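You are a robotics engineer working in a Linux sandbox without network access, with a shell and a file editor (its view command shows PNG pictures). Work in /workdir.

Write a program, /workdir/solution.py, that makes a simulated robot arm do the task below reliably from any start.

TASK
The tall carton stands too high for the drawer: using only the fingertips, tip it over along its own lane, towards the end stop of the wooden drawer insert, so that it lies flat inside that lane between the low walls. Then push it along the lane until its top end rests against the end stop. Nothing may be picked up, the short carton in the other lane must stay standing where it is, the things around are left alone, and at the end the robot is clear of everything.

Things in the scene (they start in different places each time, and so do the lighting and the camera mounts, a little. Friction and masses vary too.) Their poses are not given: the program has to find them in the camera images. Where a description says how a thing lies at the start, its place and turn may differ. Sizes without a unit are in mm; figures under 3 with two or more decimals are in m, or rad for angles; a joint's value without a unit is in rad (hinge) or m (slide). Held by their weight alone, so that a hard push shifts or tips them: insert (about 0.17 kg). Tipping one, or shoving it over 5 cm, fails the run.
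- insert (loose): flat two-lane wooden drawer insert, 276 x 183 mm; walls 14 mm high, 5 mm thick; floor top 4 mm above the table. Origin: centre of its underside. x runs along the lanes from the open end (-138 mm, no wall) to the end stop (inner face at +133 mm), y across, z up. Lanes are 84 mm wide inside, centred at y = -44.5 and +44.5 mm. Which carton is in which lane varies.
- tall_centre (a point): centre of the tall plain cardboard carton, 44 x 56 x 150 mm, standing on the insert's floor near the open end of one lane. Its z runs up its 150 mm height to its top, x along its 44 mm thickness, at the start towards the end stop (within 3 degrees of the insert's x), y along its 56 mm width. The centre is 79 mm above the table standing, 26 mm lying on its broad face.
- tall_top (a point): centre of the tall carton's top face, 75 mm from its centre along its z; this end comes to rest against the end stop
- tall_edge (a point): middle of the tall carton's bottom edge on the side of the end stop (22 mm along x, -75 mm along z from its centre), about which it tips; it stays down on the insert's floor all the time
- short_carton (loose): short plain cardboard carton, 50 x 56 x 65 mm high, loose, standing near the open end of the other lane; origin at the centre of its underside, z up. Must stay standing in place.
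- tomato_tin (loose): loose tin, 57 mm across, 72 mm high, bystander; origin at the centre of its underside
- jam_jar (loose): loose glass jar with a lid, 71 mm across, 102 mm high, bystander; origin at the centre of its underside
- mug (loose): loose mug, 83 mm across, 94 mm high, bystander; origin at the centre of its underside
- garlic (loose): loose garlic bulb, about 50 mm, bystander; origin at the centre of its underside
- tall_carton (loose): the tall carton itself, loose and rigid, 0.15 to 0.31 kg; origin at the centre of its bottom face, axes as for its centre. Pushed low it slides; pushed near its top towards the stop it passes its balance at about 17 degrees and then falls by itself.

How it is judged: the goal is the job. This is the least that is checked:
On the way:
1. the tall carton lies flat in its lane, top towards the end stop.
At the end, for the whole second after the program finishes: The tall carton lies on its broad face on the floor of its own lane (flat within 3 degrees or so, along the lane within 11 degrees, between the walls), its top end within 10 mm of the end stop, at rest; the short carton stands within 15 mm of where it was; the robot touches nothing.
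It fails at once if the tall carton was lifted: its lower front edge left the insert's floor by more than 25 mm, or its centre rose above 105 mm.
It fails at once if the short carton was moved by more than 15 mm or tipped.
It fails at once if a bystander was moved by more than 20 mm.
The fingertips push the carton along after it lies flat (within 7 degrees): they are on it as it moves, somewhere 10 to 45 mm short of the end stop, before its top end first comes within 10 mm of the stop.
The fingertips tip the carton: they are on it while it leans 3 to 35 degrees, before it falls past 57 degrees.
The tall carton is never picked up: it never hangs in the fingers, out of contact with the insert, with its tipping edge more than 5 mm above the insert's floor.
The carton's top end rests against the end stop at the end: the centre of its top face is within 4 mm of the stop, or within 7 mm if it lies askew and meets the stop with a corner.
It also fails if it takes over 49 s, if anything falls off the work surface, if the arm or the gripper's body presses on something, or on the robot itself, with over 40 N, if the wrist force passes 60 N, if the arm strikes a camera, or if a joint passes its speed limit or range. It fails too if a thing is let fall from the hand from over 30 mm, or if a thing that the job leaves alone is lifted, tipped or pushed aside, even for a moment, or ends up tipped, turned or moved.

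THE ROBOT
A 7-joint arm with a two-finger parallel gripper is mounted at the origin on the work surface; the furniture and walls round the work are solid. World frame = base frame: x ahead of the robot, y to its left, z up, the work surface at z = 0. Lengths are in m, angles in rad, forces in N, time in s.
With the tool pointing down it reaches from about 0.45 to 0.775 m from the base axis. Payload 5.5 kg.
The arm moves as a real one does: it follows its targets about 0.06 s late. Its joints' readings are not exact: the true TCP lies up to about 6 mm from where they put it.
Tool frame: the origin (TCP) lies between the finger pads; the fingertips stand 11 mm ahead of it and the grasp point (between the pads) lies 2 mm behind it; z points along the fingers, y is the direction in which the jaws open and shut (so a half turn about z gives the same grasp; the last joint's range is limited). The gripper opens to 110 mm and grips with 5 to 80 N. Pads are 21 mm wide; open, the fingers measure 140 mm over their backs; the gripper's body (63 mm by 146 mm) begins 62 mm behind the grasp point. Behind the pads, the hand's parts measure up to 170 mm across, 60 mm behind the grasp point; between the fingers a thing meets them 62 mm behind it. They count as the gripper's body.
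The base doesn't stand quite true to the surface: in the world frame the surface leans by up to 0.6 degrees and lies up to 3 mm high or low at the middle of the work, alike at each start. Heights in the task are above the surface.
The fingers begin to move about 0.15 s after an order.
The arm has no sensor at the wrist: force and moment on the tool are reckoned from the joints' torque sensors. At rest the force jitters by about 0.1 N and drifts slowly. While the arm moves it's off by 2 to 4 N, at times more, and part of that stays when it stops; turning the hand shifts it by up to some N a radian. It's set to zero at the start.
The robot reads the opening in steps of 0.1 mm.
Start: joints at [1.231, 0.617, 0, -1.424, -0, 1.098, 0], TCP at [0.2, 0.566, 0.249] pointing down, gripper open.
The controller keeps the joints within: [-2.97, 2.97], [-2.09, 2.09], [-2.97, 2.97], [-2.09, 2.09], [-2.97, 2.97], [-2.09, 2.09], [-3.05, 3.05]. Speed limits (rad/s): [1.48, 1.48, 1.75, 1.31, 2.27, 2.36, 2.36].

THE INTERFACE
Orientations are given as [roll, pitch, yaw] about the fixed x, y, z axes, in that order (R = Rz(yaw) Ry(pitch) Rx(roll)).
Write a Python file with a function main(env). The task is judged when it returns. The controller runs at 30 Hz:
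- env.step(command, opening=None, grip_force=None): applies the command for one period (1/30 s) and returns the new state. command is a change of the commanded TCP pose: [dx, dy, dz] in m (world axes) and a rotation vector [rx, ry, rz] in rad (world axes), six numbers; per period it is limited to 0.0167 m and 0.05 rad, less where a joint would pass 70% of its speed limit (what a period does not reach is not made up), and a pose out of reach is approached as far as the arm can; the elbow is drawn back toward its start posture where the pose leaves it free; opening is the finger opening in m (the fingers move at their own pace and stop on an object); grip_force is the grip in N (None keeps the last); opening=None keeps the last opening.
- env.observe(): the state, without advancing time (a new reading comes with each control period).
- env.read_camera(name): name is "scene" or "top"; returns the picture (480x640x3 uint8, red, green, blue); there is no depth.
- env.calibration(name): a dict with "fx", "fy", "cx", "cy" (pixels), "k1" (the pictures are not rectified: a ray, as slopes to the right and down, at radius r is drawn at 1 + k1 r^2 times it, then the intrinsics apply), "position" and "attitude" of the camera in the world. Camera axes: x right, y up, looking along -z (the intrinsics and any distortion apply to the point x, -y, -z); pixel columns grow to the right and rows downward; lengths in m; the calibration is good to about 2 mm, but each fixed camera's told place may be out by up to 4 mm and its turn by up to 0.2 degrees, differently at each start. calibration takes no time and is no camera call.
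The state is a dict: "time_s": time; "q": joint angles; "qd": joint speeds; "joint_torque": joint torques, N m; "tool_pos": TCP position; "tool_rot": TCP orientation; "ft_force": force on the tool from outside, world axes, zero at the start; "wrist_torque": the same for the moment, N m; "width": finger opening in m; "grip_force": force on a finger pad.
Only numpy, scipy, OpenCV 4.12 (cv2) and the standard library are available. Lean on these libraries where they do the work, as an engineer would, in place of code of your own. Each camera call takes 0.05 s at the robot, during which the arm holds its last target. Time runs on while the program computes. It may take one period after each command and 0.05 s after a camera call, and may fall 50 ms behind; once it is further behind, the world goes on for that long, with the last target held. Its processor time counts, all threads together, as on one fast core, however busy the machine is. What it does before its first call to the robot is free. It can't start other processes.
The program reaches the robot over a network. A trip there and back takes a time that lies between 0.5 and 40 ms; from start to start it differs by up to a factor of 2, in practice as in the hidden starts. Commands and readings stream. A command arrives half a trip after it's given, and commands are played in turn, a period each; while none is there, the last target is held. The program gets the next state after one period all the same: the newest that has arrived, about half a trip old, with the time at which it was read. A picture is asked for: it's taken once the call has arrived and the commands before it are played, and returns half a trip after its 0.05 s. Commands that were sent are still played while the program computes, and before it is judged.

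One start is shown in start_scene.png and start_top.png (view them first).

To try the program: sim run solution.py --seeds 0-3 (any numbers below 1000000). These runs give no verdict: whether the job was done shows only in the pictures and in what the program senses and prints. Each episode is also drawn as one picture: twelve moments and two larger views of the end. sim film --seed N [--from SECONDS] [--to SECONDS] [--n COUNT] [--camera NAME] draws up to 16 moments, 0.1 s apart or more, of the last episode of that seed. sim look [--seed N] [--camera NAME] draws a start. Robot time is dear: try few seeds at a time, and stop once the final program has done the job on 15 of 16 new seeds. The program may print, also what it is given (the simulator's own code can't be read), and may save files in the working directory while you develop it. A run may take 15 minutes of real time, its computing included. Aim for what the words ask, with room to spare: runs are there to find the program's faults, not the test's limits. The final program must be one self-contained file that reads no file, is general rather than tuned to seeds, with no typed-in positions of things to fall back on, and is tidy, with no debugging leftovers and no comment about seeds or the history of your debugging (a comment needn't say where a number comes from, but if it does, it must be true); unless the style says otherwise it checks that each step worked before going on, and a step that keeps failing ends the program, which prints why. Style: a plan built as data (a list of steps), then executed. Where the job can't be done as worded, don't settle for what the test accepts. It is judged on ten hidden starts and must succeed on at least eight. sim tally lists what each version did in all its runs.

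View /workdir/start_scene.png

View /workdir/start_top.png

```bash
cd /workdir; ls -la; sim --help; nproc; python3 -c "import cv2,scipy,numpy;print(cv2.__version__,scipy.__version__,numpy.__version__)"
```

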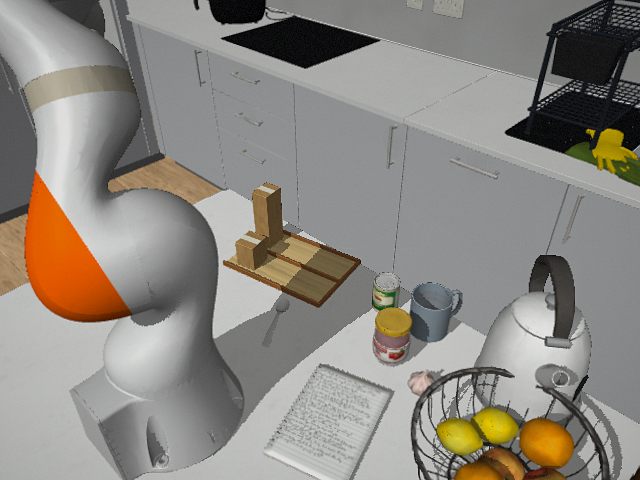

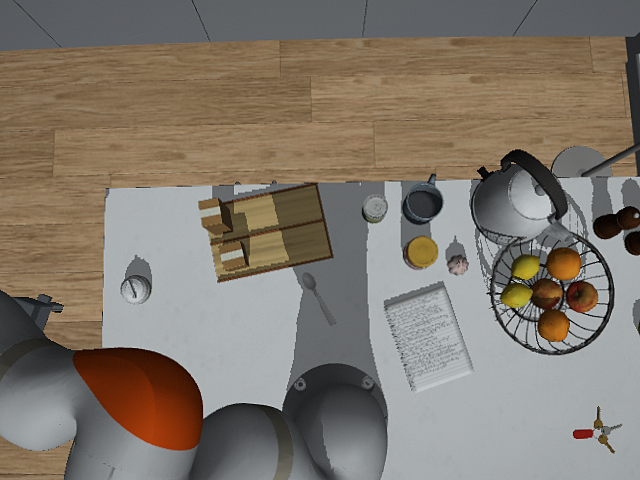

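```text
total 924
drwxr-xr-x  3 agent agent   4096 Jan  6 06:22 .
drwxr-xr-x 23 root  root    4096 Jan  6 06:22 ..
drwxr-xr-x  2 agent agent   4096 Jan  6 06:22 pics
-rw-r--r--  1 agent agent 490467 Jan  1  1970 start_scene.png
-rw-r--r--  1 agent agent 440954 Jan  1  1970 start_top.png
usage: sim [-h] {run,look,film,tally} ...

positional arguments:
  {run,look,film,tally}

options:
  -h, --help            show this help message and exit
4
4.12.0 1.16.1 2.3.5
```

```bash
cd /workdir; sim run --help; sim look --help; sim film --help; mkdir -p data; cat > grab.py <<'E'
import numpy as np, cv2, pickle, time, os
def main(env):
    s=env.observe()
    d={n:(env.read_camera(n),env.calibration(n)) for n in("scene","top")}
    k=len(os.listdir('data'))
    pickle.dump(d,open('data/%d_%d.pkl'%(k,int(d['top'][0].sum())),'wb'))
    print(s); print(d['scene'][1],d['top'][1])
E
sim run grab.py --seeds 0-1; ls data pics
```

```text
usage: sim run [-h] [--seeds SEEDS] [--film] program

positional arguments:
  program

options:
  -h, --help     show this help message and exit
  --seeds SEEDS
  --film
usage: sim look [-h] [--seed SEED] [--camera CAMERA]

options:
  -h, --help       show this help message and exit
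  --seed SEED
  --camera CAMERA
usage: sim film [-h] [--seed SEED] [--from START] [--to STOP] [--n N]
                [--camera CAMERA]

options:
  -h, --help       show this help message and exit
  --seed SEED
  --from START
  --to STOP
  --n N
  --camera CAMERA
seed 0: ran (1.47 s)
  peaks (forces smoothed over 0.04 s; joint_speed as a share of its limit): {'wrist_N': 0.02, 'joint_speed': 0.0}
  printed:
    {'time_s': 0.0, 'q': array([ 1.23099420e+00,  6.17296922e-01,  1.09689519e-05, -1.42439745e+00,
            2.78747121e-08,  1.09828652e+00,  1.07424268e-05]), 'qd': array([-7.45764329e-04, -1.53815353e-04, -7.03575274e-04, -5.18469687e-05,
            4.83360683e-04,  1.50770398e-03,  2.26042022e-04]), 'joint_torque': array([-6.87895243e-02, -6.05722393e+01, -5.12201514e-01,  2.44347213e+01,
           -6.40411273e-01,  5.95855020e-02,  6.09832802e-02]), 'tool_pos': array([0.19997911, 0.56570721, 0.24851299]), 'tool_rot': array([ 3.14158626e+00,  1.61176675e-03, -1.91060027e+00]), 'ft_force': array([0., 0., 0.]), 'wrist_torque': array([-0.00330733, -0.0021393 , -0.00497474]), 'grip_force': 0.0, 'width': 0.110484}
    {'fx': 546.078458644165, 'fy': 546.078458644165, 'cx': 320.4771022101134, 'cy': 251.46429594317823, 'k1': 0.05481039267137758, 'position': array([-0.25805587, -0.64676387,  0.80931486]), 'attitude': array([ 0.91810623,  0.02985713, -0.80967902])} {'fx': 602.7674053887296, 'fy': 602.7674053887296, 'cx': 331.24321347912746, 'cy': 229.96792078523606, 'k1': -0.0838904627024221, 'position': array([0.24804022, 0.01701322, 1.41820959]), 'attitude': array([ 0.12646678,  0.00729895, -1.56671643])}
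seed 1: ran (1.44 s)
  peaks (forces smoothed over 0.04 s; joint_speed as a share of its limit): {'wrist_N': 0.02, 'joint_speed': 0.0}
  printed:
    {'time_s': 0.0, 'q': array([ 1.23100116e+00,  6.17303297e-01,  1.26864926e-06, -1.42440437e+00,
            1.99276658e-06,  1.09830492e+00, -3.00596690e-06]), 'qd': array([-0.00062274,  0.00015861,  0.00090145,  0.00067593,  0.00058896,
            0.00086914,  0.00046706]), 'joint_torque': array([-5.98979079e-02, -6.05060773e+01, -4.80394995e-01,  2.45134798e+01,
           -5.81474939e-01,  8.49963725e-02,  5.99473601e-02]), 'tool_pos': array([0.19997684, 0.56569861, 0.24850669]), 'tool_rot': array([ 3.14159015e+00,  1.58007051e-03, -1.91058836e+00]), 'ft_force': array([0., 0., 0.]), 'wrist_torque': array([ 0.00490913, -0.01123185,  0.00332306]), 'grip_force': 0.0, 'width': 0.110484}
    {'fx': 546.078458644165, 'fy': 546.078458644165, 'cx': 320.4771022101134, 'cy': 251.46429594317823, 'k1': 0.05481039267137758, 'position': array([-0.24276503, -0.62900733,  0.81411551]), 'attitude': array([ 0.92404999,  0.00733725, -0.80215975])} {'fx': 602.7674053887296, 'fy': 602.7674053887296, 'cx': 331.24321347912746, 'cy': 229.96792078523606, 'k1': -0.0838904627024221, 'position': array([0.25029944, 0.00559534, 1.4152136 ]), 'attitude': array([ 0.1015891 ,  0.00343335, -1.59010539])}
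2 run
data:
0_119563176.pkl
1_113855518.pkl

pics:
```

```bash
cd /workdir; for s in 2 3 4 5 6 7; do sim look --seed $s --camera top; sim look --seed $s --camera scene; done; ls -la pics; sim tally
```

```text
picture: /workdir/pics/look_1.png
picture: /workdir/pics/look_2.png
picture: /workdir/pics/look_3.png
picture: /workdir/pics/look_4.png
picture: /workdir/pics/look_5.png
picture: /workdir/pics/look_6.png
picture: /workdir/pics/look_7.png
picture: /workdir/pics/look_8.png
picture: /workdir/pics/look_9.png
picture: /workdir/pics/look_10.png
picture: /workdir/pics/look_11.png
picture: /workdir/pics/look_12.png
total 5380
drwxr-xr-x 2 agent agent   4096 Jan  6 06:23 .
drwxr-xr-x 4 agent agent   4096 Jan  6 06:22 ..
-rw-r--r-- 1 agent agent 447821 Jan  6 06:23 look_1.png
-rw-r--r-- 1 agent agent 471015 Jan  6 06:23 look_10.png
-rw-r--r-- 1 agent agent 436819 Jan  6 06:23 look_11.png
-rw-r--r-- 1 agent agent 478570 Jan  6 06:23 look_12.png
-rw-r--r-- 1 agent agent 480641 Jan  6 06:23 look_2.png
-rw-r--r-- 1 agent agent 441014 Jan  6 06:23 look_3.png
-rw-r--r-- 1 agent agent 478056 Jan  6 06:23 look_4.png
-rw-r--r-- 1 agent agent 434407 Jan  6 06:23 look_5.png
-rw-r--r-- 1 agent agent 474894 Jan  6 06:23 look_6.png
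-rw-r--r-- 1 agent agent 436140 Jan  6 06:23 look_7.png
-rw-r--r-- 1 agent agent 478991 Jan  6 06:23 look_8.png
-rw-r--r-- 1 agent agent 422191 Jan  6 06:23 look_9.png
version 1, grab.py: 2 runs, on seeds 0-1; peak wrist force 0 N, highest fall 0 mm, largest shift of a thing to be left alone 0 mm
The program as it stands hasn't run.
```

```bash
cd /workdir; sed -i '/print(s)/d' grab.py; sim run grab.py --seeds 2-11 >/dev/null; ls data; cat > mont.py <<'E'
import pickle,glob,cv2,numpy as np
fs=sorted(glob.glob('data/*.pkl'),key=lambda f:int(f[5:].split('_')[0]))
for n,(x,y) in (('top',(150,130)),('scene',(180,140))):
    t=[cv2.resize(pickle.load(open(f,'rb'))[n][0][y:y+200,x:x+250,::-1],None,fx=2,fy=2,interpolation=cv2.INTER_CUBIC) for f in fs[:12]]
    cv2.imwrite('m_%s.png'%n,np.vstack([np.hstack(t[i:i+4]) for i in (0,4,8)]))
E
python3 mont.py
```

View /workdir/m_top.png

View /workdir/m_scene.png

```text
0_119563176.pkl
10_106741212.pkl
11_127192833.pkl
1_113855518.pkl
2_120817458.pkl
3_119786601.pkl
4_120438814.pkl
5_118718879.pkl
6_105111220.pkl
7_106537677.pkl
8_116220324.pkl
9_124431066.pkl
```

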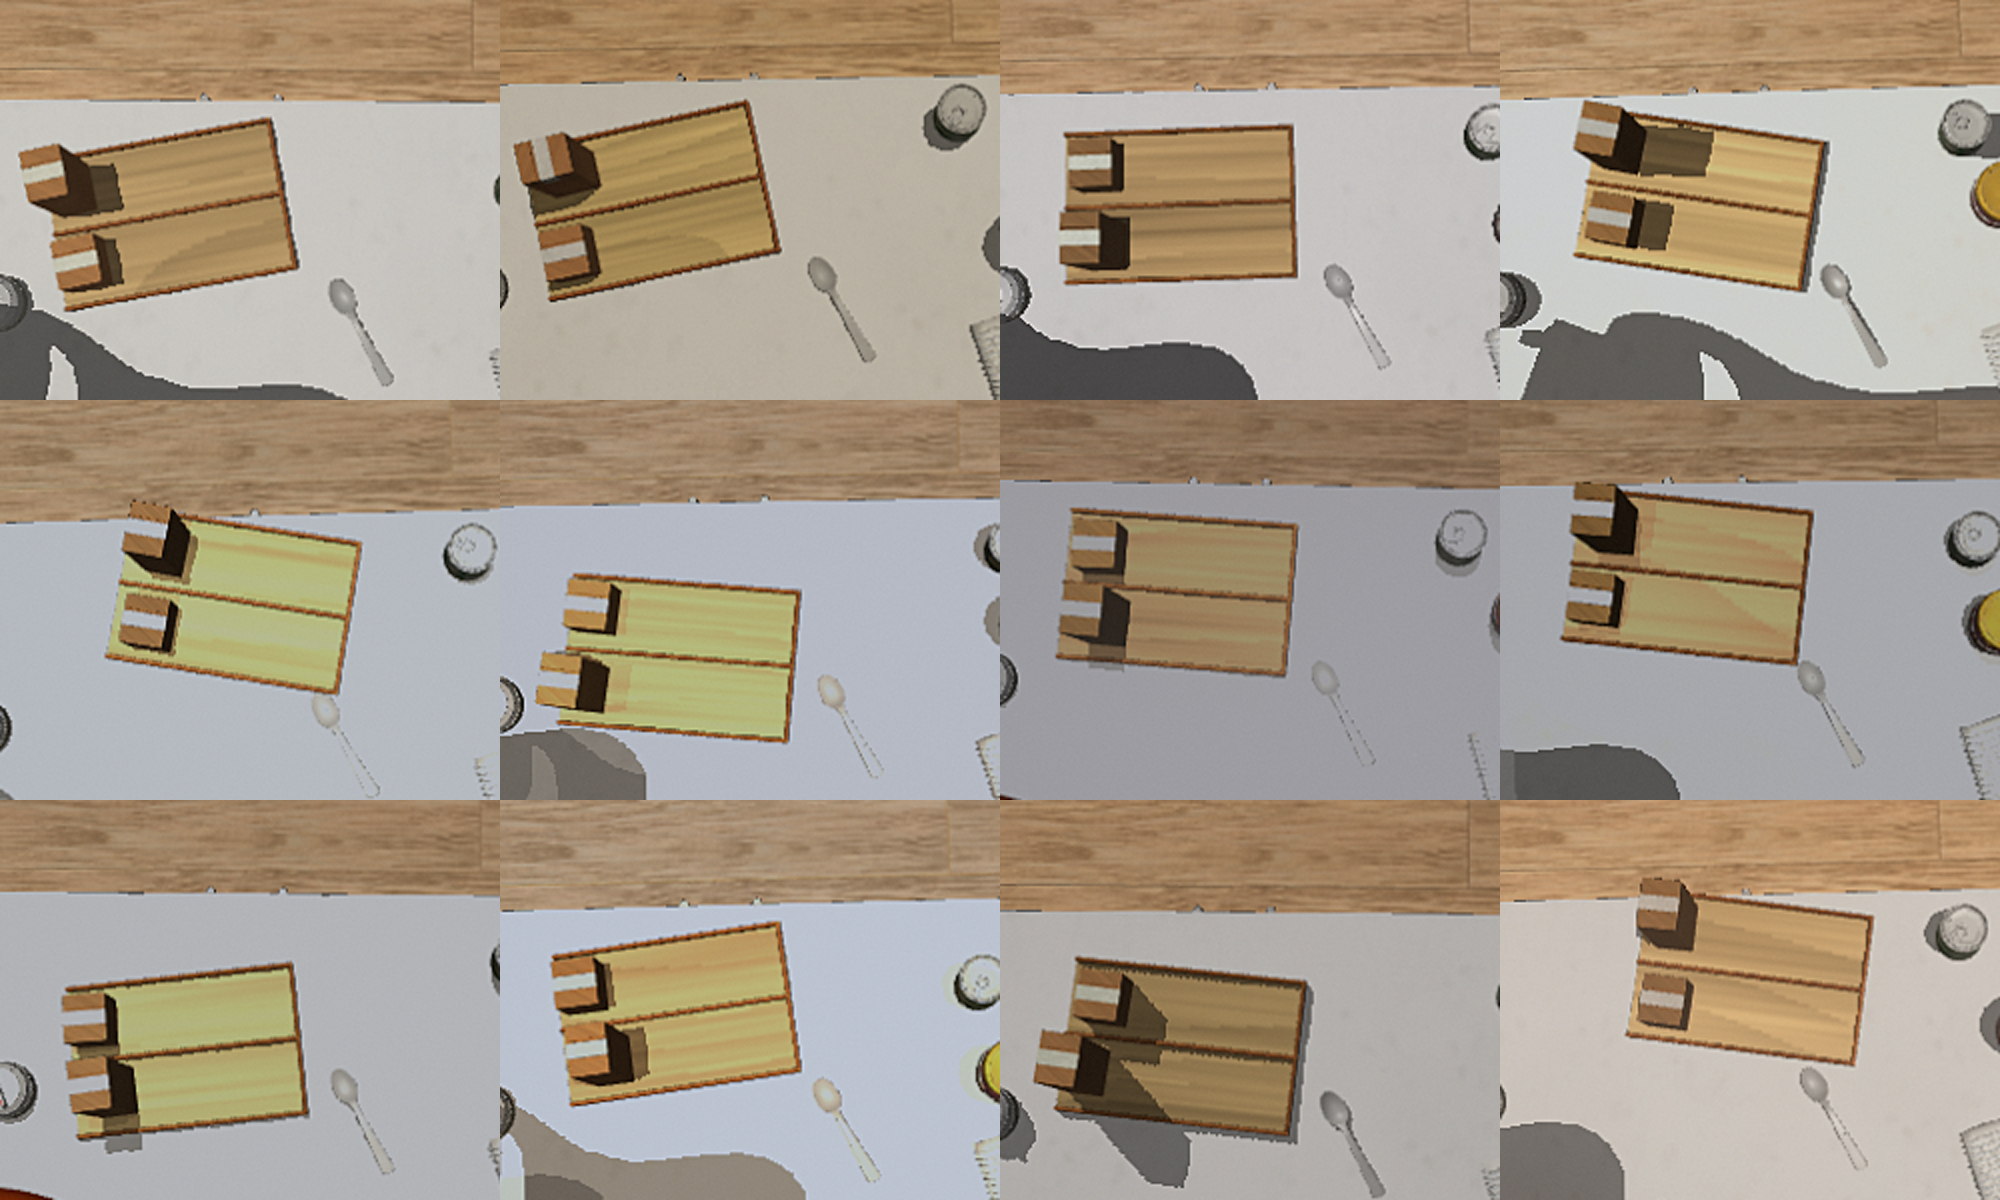

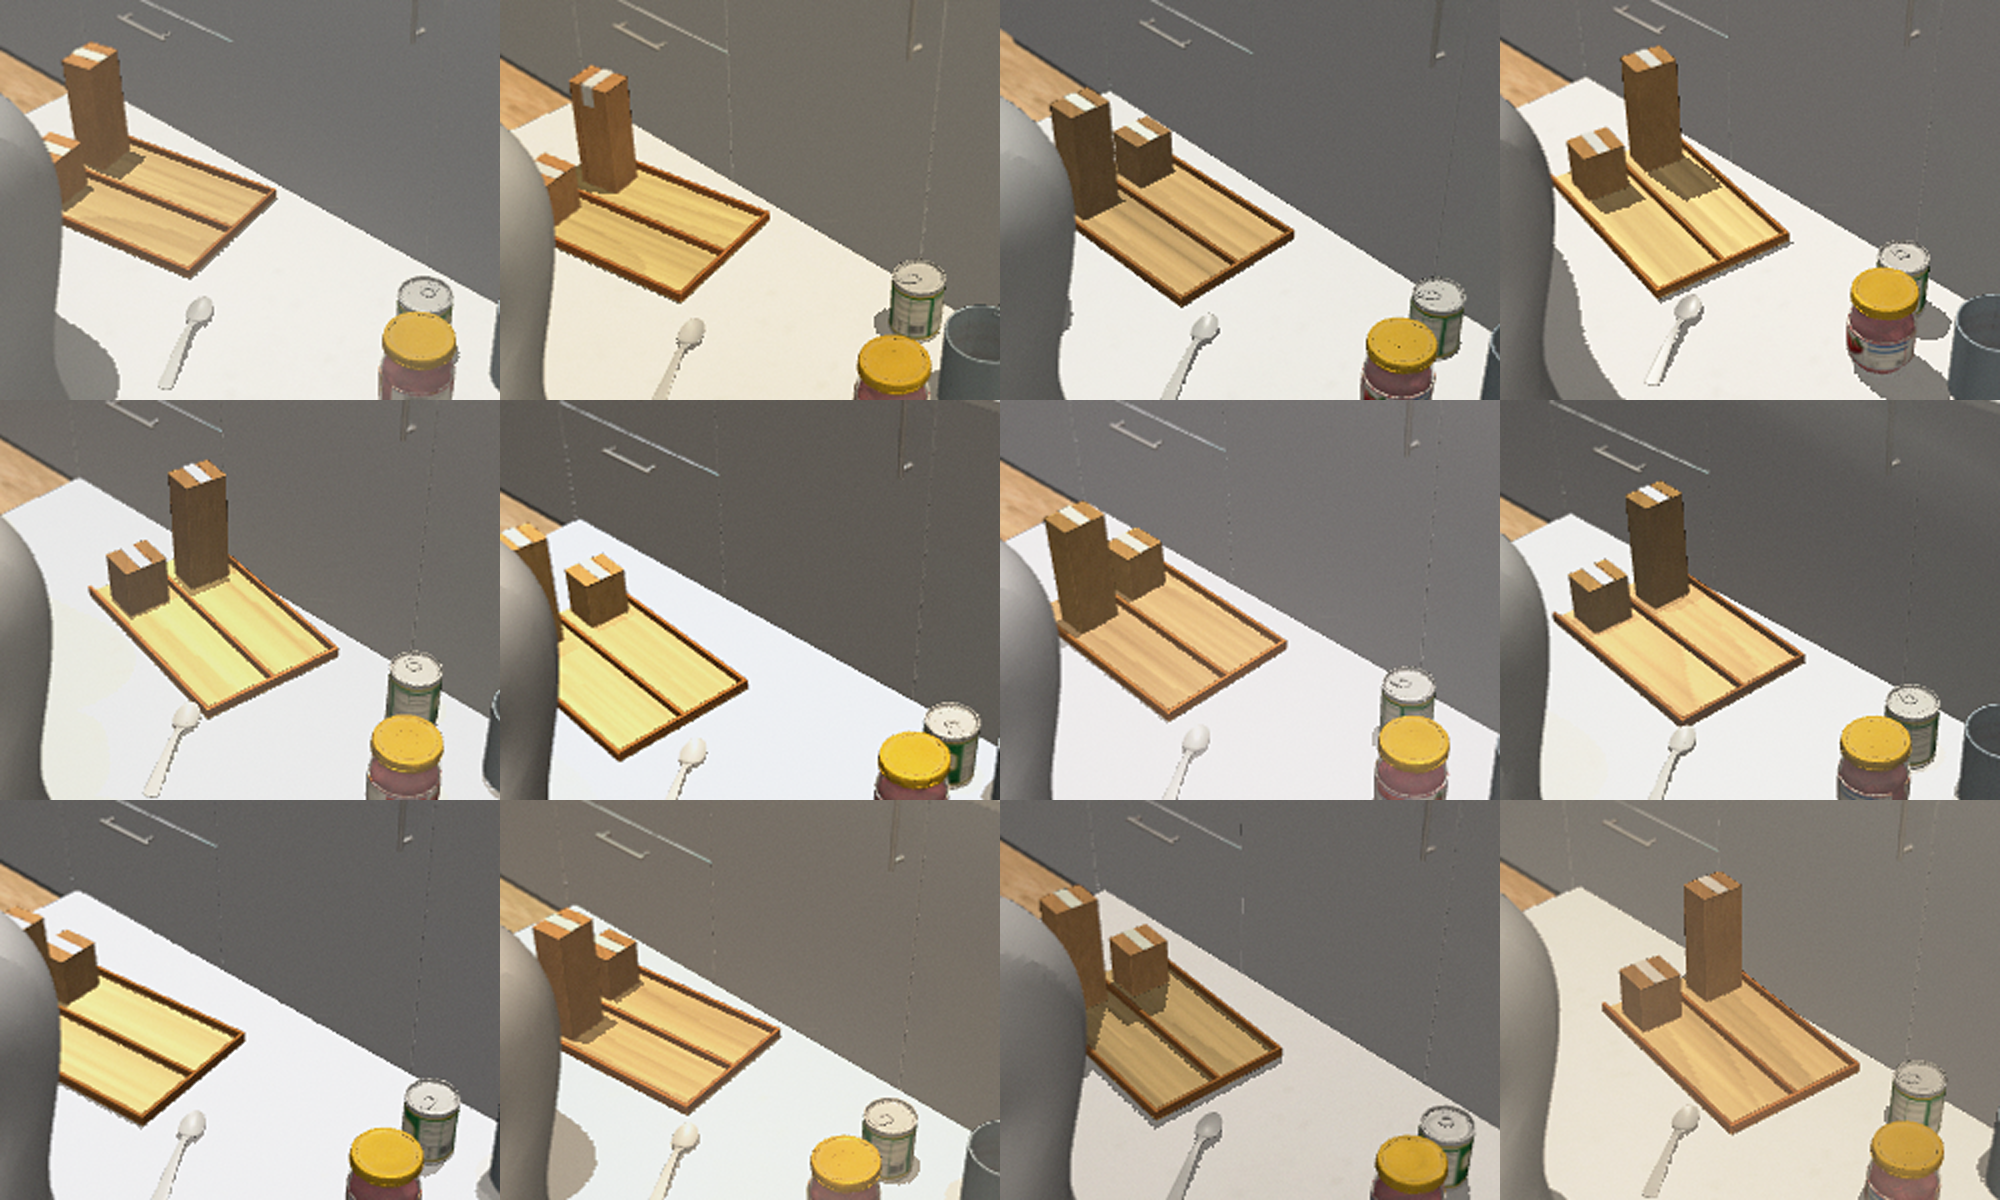

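```bash
cd /workdir; cat > vis.py <<'E'
import itertools
from dataclasses import dataclass

import cv2
import numpy as np
from scipy.optimize import minimize
from scipy.spatial.transform import Rotation

cv2.setNumThreads(1)

# ---------------------------------------------------------------- geometry (m)
INSERT_LENGTH, INSERT_WIDTH = 0.276, 0.183
WALL, WALL_TOP, FLOOR = 0.005, 0.014, 0.004
STOP_X, LANE_Y, LANE_WIDTH = 0.133, 0.0445, 0.084
THICK, WIDE, TALL = 0.044, 0.056, 0.150


def box(x0, x1, y0, y1, z0, z1):
    return np.array([[x0, y0, z0], [x1, y1, z1]])


def carton(length, height):
    return [box(-length / 2, length / 2, -WIDE / 2, WIDE / 2, FLOOR, FLOOR + height)]


HALF_L, HALF_W = INSERT_LENGTH / 2, INSERT_WIDTH / 2
INSERT = [box(-HALF_L, STOP_X, y - WALL / 2, y + WALL / 2, FLOOR, WALL_TOP) for y in (-2 * LANE_Y, 0, 2 * LANE_Y)]
INSERT += [box(STOP_X, HALF_L, -HALF_W, HALF_W, FLOOR, WALL_TOP), box(-HALF_L, HALF_L, -HALF_W, HALF_W, 0, FLOOR)]
STANDING, LYING, SHORT = carton(THICK, TALL), carton(TALL, THICK), carton(0.050, 0.065)


def to_world(pose, points):
    """Points given in the frame of a planar pose (x, y, yaw), in the world."""
    c, s = np.cos(pose[2]), np.sin(pose[2])
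    return np.asarray(points) @ np.array([[c, s, 0], [-s, c, 0], [0, 0, 1]]) + [pose[0], pose[1], 0]


def to_local(pose, points):
    return to_world((0, 0, -pose[2]), np.asarray(points) - [pose[0], pose[1], 0])


def compose(frame, pose):
    return np.array([*to_world(frame, [pose[0], pose[1], 0])[:2], frame[2] + pose[2]])


def relative(frame, pose):
    return np.array([*to_local(frame, [pose[0], pose[1], 0])[:2], pose[2] - frame[2]])


# ---------------------------------------------------------------------- vision
class View:
    """One picture with its calibration."""

    def __init__(self, picture, calibration):
        self.cal = calibration
        self.position = np.asarray(calibration["position"])
        self.axes = Rotation.from_euler("xyz", calibration["attitude"]).as_matrix() * [1, -1, -1]
        r, g, b = cv2.split(np.log(cv2.GaussianBlur(picture.astype(np.float32), (0, 0), 0.6) + 20))
        # Colour ratios outweigh brightness, so that shadows make weak edges.
        self.colour = cv2.merge([0.6 * g, 3 * (r - g), 1.5 * (g - b)])

    def project(self, points):
        p = (points - self.position) @ self.axes
        slope = p[..., :2] / p[..., 2:]
        slope = slope * (1 + self.cal["k1"] * np.sum(slope ** 2, axis=-1, keepdims=True))
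        return slope * [self.cal["fx"], self.cal["fy"]] + [self.cal["cx"], self.cal["cy"]]

    def sample(self, pixels):
        return cv2.remap(self.colour, pixels.astype(np.float32), None, cv2.INTER_LINEAR,
                         borderMode=cv2.BORDER_REPLICATE)


def hidden(points, eye, shape, pose):
    """Which world points the shape hides from the eye."""
    start = to_local(pose, points)
    ray = to_local(pose, eye) - start + 1e-12
    result = np.zeros(points.shape[:-1], bool)
    for low, high in shape:
        t0, t1 = (low + 2e-4 - start) / ray, (high - 2e-4 - start) / ray
        enter, leave = np.minimum(t0, t1).max(-1), np.maximum(t0, t1).min(-1)
        result |= (enter < leave) & (leave > 0)
    return result


class Outline:
    """The edges of a shape that a view can see near a pose, cut into short pieces."""
    PIECE, SAMPLES, REACH = 0.015, 6, 0.8

    def __init__(self, view, shape, pose, others=()):
        pieces = []
        for corners, axis, i, j in itertools.product(shape, range(3), (0, 1), (0, 1)):
            count = int(round((corners[1, axis] - corners[0, axis]) / self.PIECE))
            if corners[1, axis] - corners[0, axis] < self.PIECE:
                continue
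            line = np.empty((count * self.SAMPLES, 3))
            line[:, axis] = np.linspace(corners[0, axis] + 0.002, corners[1, axis] - 0.002, len(line))
            line[:, (axis + 1) % 3] = corners[i, (axis + 1) % 3]
            line[:, (axis + 2) % 3] = corners[j, (axis + 2) % 3]
            pieces.append(line.reshape(count, self.SAMPLES, 3))
        pieces = np.concatenate(pieces)
        world = to_world(pose, pieces)
        covered = np.any([hidden(world, view.position, *body) for body in [(shape, pose), *others]], axis=(0, 2))
        self.view, self.pieces = view, pieces[~covered]

    def contrast(self, pose):
        """The colour step across each piece when the shape is at the pose."""
        pixels = self.view.project(to_world(pose, self.pieces))
        along = pixels[:, -1] - pixels[:, 0]
        length = np.linalg.norm(along, axis=1, keepdims=True)
        across = (along[:, ::-1] * [1, -1] * self.REACH / length)[:, None]
        step = self.view.sample(pixels + across) - self.view.sample(pixels - across)
        return np.linalg.norm(step.mean(axis=1), axis=1), length[:, 0]

    def score(self, pose):
        step, length = self.contrast(pose)
        return float(np.tanh(step / 0.5) @ length / length.sum())

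    def refine(self, pose):
        simplex = pose + np.vstack([np.zeros(3), np.diag([0.002, 0.002, 0.02])])
        best = minimize(lambda p: -self.score(p), pose, method="Nelder-Mead",
                        options={"initial_simplex": simplex, "xatol": 2e-4, "fatol": 1e-4})
        return best.x, -best.fun


def search_insert(view):
    """Coarse pose of the insert: match its reddish walls in a plan view of the arm's reach."""
    cell, half = 0.003, 60
    xs, ys = np.arange(0.15, 0.95, cell), np.arange(-0.6, 0.6, cell)
    grid = np.stack([*np.meshgrid(xs, ys), np.full((len(ys), len(xs)), WALL_TOP - 0.002)], axis=-1)
    redness = np.ascontiguousarray(view.sample(view.project(grid))[..., 1])
    ridges = cv2.morphologyEx(redness, cv2.MORPH_TOPHAT, np.ones((5, 5), np.uint8))
    ridges = cv2.GaussianBlur(np.minimum(ridges, 0.6), (0, 0), 1.2)
    walls = np.zeros((2 * half + 1, 2 * half + 1), np.float32)
    for corners in INSERT[:4]:
        low, high = np.round(corners[:, :2] / cell + half).astype(int)
        cv2.rectangle(walls, low, high, 1.0, cv2.FILLED)
    best = (-1, None)
    for degrees in range(-180, 180, 3):
        turned = cv2.warpAffine(walls, cv2.getRotationMatrix2D((half, half), -degrees, 1), walls.shape)
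        _, peak, _, (i, j) = cv2.minMaxLoc(cv2.matchTemplate(ridges, turned - turned.mean(), cv2.TM_CCORR))
        if peak > best[0]:
            best = (peak, np.array([xs[i + half], ys[j + half], np.radians(degrees)]))
    return best[1]


def fit_insert(view, guess, others=()):
    return Outline(view, INSERT, guess, others).refine(guess)


def fit_carton(view, shape, insert, lane, x_range, others=(), yaws=(0,)):
    """Best pose and score of a carton whose centre is within x_range in a lane of the insert."""
    outline = Outline(view, shape, compose(insert, (np.mean(x_range), lane, 0)), [(INSERT, insert), *others])
    guesses = [compose(insert, (x, lane + y, yaw)) for x in np.arange(*x_range, 0.003)
               for y in np.arange(-0.012, 0.0121, 0.003) for yaw in yaws]
    guesses.sort(key=outline.score, reverse=True)
    return max((outline.refine(guess) for guess in guesses[:3]), key=lambda fit: fit[1])
E
cat > t1.py <<'E'
from vis import *
import pickle,glob,time
fs=sorted(glob.glob('data/*.pkl'),key=lambda f:int(f[5:].split('_')[0]))
def draw(pic,v,bodies,c,k=4):
    x,y=(v.project(np.array([c[0],c[1],.03]))-[80,62]).astype(int)
    im=cv2.resize(pic[y:y+124,x:x+160,::-1],None,fx=k,fy=k,interpolation=cv2.INTER_CUBIC)
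    for i,(s,p) in enumerate(bodies):
        o=Outline(v,s,p,bodies[:i]+bodies[i+1:])
        for q in v.project(to_world(p,o.pieces[:,::2].reshape(-1,3))):
            cv2.circle(im,((q-[x,y]+.5)*k-.5).round().astype(int),1,[(255,0,0),(0,255,0),(0,0,255)][i],-1)
    return im
if __name__=='__main__':
  ims=[];ims2=[]
  np.set_printoptions(precision=1,suppress=True)
  for f in fs:
    d=pickle.load(open(f,'rb')); t=time.process_time()
    v=View(*d['top']); g=search_insert(v); t1=time.process_time()-t; ins,sc=fit_insert(v,g)
    v2=View(*d['scene']); ins2,sc2=max((fit_insert(v2,ins+[a,b,0]) for a in(-.006,0,.006) for b in (-.006,0,.006)),key=lambda f:f[1])
    U=[1000,1000,57.3]
    print(f,ins*U,round(sc,2),(ins2-ins)*U,round(sc2,2),round(t1,2))
    H=[]
    for l in(-LANE_Y,LANE_Y):
        a=fit_carton(v,STANDING,ins,l,(-.125,-.05)); b=fit_carton(v,SHORT,ins,-l,(-.125,-.05))
        s2=Outline(v2,STANDING,compose(ins2,relative(ins,a[0]))).refine(compose(ins2,relative(ins,a[0])))
        print('   ',relative(ins,a[0])*U,round(a[1],2),relative(ins,b[0])*U,round(b[1],2),'scene',relative(ins2,s2[0])*U,round(s2[1],2))
        H.append((a[1]+b[1],a[0],b[0]))
    _,a,b=max(H,key=lambda h:h[0]); print('   t',time.process_time()-t)
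    ims.append(draw(d['top'][0],v,[(INSERT,ins),(STANDING,a),(SHORT,b)],ins))
  cv2.imwrite('o.png',np.vstack([np.hstack(ims[i:i+3]) for i in range(0,12,3)]))
E
OMP_NUM_THREADS=1 python3 t1.py
```

View /workdir/o.png

```text
data/0_119563176.pkl [410.8 257.9 -79.3] 0.89 [ 1.   2.2 -0.8] 0.57 0.49
    [-83.7 -56.6   2.3] 0.47 [-124.3   46.9    1.9] 0.37 scene [-93.4 -48.3   1.2] 0.22
    [-104.6   47.     1. ] 0.63 [-103.9  -43.4    0.9] 0.64 scene [-111.6   49.5    6.7] 0.49
   t 2.119661091
data/1_113855518.pkl [399.1 259.3 -78.8] 0.9 [ 8.1 -2.  -0.6] 0.68 0.37
    [-76.5 -57.2   0.2] 0.5 [-82.2  57.2   3.2] 0.4 scene [-77.  -54.9  -2.6] 0.28
    [-85.6  54.8   4.2] 0.39 [-97.4 -45.   -0.1] 0.66 scene [-92.3  57.   -6.2] 0.52
   t 1.8034674169999998
data/2_120817458.pkl [405.5 237.2 -88.9] 0.87 [ 2.   3.3 -0.3] 0.67 0.5
    [-84.4 -47.5  -1.9] 0.63 [-94.2  47.5  -0.6] 0.62 scene [-86.4 -48.3  -1.8] 0.4
    [-72.4  33.3  -0.1] 0.4 [-105.7  -41.9   -0.1] 0.42 scene [-71.7  24.5   4.6] 0.25
   t 1.9729613109999997
data/3_119786601.pkl [ 418.6  212.4 -100.5] 0.89 [-2.1  4.3 -0.4] 0.78 0.42
    [-68.2 -45.5  -1.1] 0.43 [-121.3   57.1   -2.4] 0.56 scene [-79.2 -42.9  -0.8] 0.27
    [-99.7  45.6  -3.3] 0.71 [-89.7 -43.6  -1.6] 0.63 scene [-104.3   45.    -5.3] 0.6
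   t 2.1479073789999994
data/4_120438814.pkl [ 439.3  156.8 -100.8] 0.92 [1.  0.3 0.2] 0.74 0.4
    [-81.6 -47.5  -1.6] 0.56 [-80.3  38.6  -3.2] 0.58 scene [-87.1 -47.1  -0.3] 0.26
    [-86.7  44.8  -1.9] 0.66 [-88.3 -45.5  -0.4] 0.79 scene [-91.4  45.9  -3.7] 0.56
   t 2.044183768
data/5_118718879.pkl [354.7 233.7 -95.6] 0.95 [ 3.7  1.3 -0.2] 0.71 0.48
    [-104.2  -45.5   -2.2] 0.79 [-103.6   49.3   -1.8] 0.74 scene [-107.2  -49.    -2.1] 0.3
    [-81.4  41.9  -1.3] 0.49 [-125.9  -42.6   -2.6] 0.62 scene [-106.3   46.9   -1.5] 0.31
   t 2.286435055
data/6_105111220.pkl [412.4 231.2 -93.2] 0.83 [ 3.7  4.8 -0.4] 0.64 0.45
    [-76.9 -43.8  -2.6] 0.55 [-91.8  41.4   1.1] 0.55 scene [-81.1 -42.9  -3.4] 0.47
    [-75.5  31.8  -1.3] 0.4 [-98.  -37.    0.4] 0.38 scene [-80.6  35.  -13.1] 0.19
   t 2.1211203669999996
data/7_106537677.pkl [435.5 195.6 -96.9] 0.89 [-2.4 -1.5 -0.5] 0.72 0.46
    [-78.5 -47.3  -0.8] 0.48 [-106.7   56.8    0.4] 0.48 scene [-77.4 -44.4  -1.5] 0.2
    [-88.5  44.    0.6] 0.65 [-98.  -41.8  -0.8] 0.7 scene [-92.7  45.2  -1.2] 0.56
   t 1.9697907579999985
data/8_116220324.pkl [356.8 244.  -83.2] 0.91 [-1.6  5.7 -0.7] 0.64 0.46
    [-84.9 -41.4   1. ] 0.69 [-104.4   43.6   -2.5] 0.73 scene [-88.3 -44.2   2.1] 0.24
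    [-83.2  32.6  -2.5] 0.54 [-104.7  -32.8    2.2] 0.48 scene [-74.4  35.5  -1.7] 0.26
   t 2.0907183200000006
data/9_124431066.pkl [412.7 229.4 -82.9] 0.92 [ 6.6  1.9 -0.1] 0.63 0.49
    [-80.5 -45.6  -1. ] 0.7 [-102.9   45.4   -2.5] 0.72 scene [-82.4 -45.8   2. ] 0.38
    [-83.6  31.1  -1.8] 0.57 [-98.1 -35.4   0.3] 0.51 scene [-88.9  28.4  -2.8] 0.16
   t 2.1473641129999983
data/10_106741212.pkl [377.2 231.8 -95.7] 0.88 [ 2.7  0.  -0.5] 0.62 0.53
    [-103.8  -41.7   -2.8] 0.65 [-91.8  42.5  -2.1] 0.56 scene [-107.   -42.7   -6.5] 0.37
    [-69.6  30.9  -0.6] 0.42 [-126.4  -35.8   -1.3] 0.53 scene [-71.8  27.6  -0.5] 0.23
   t 2.307220453000003
data/11_127192833.pkl [444.3 128.2 -98.9] 0.83 [ 4.9  1.8 -0.4] 0.62 0.49
    [-74.9 -57.8   0.3] 0.39 [-109.8   45.8    7. ] 0.33 scene [-76.5 -58.    0.1] 0.18
    [-95.2  48.5   2.6] 0.5 [-91.3 -46.9  -1. ] 0.53 scene [-101.9   50.2    0.3] 0.53
   t 2.2658798489999974
```

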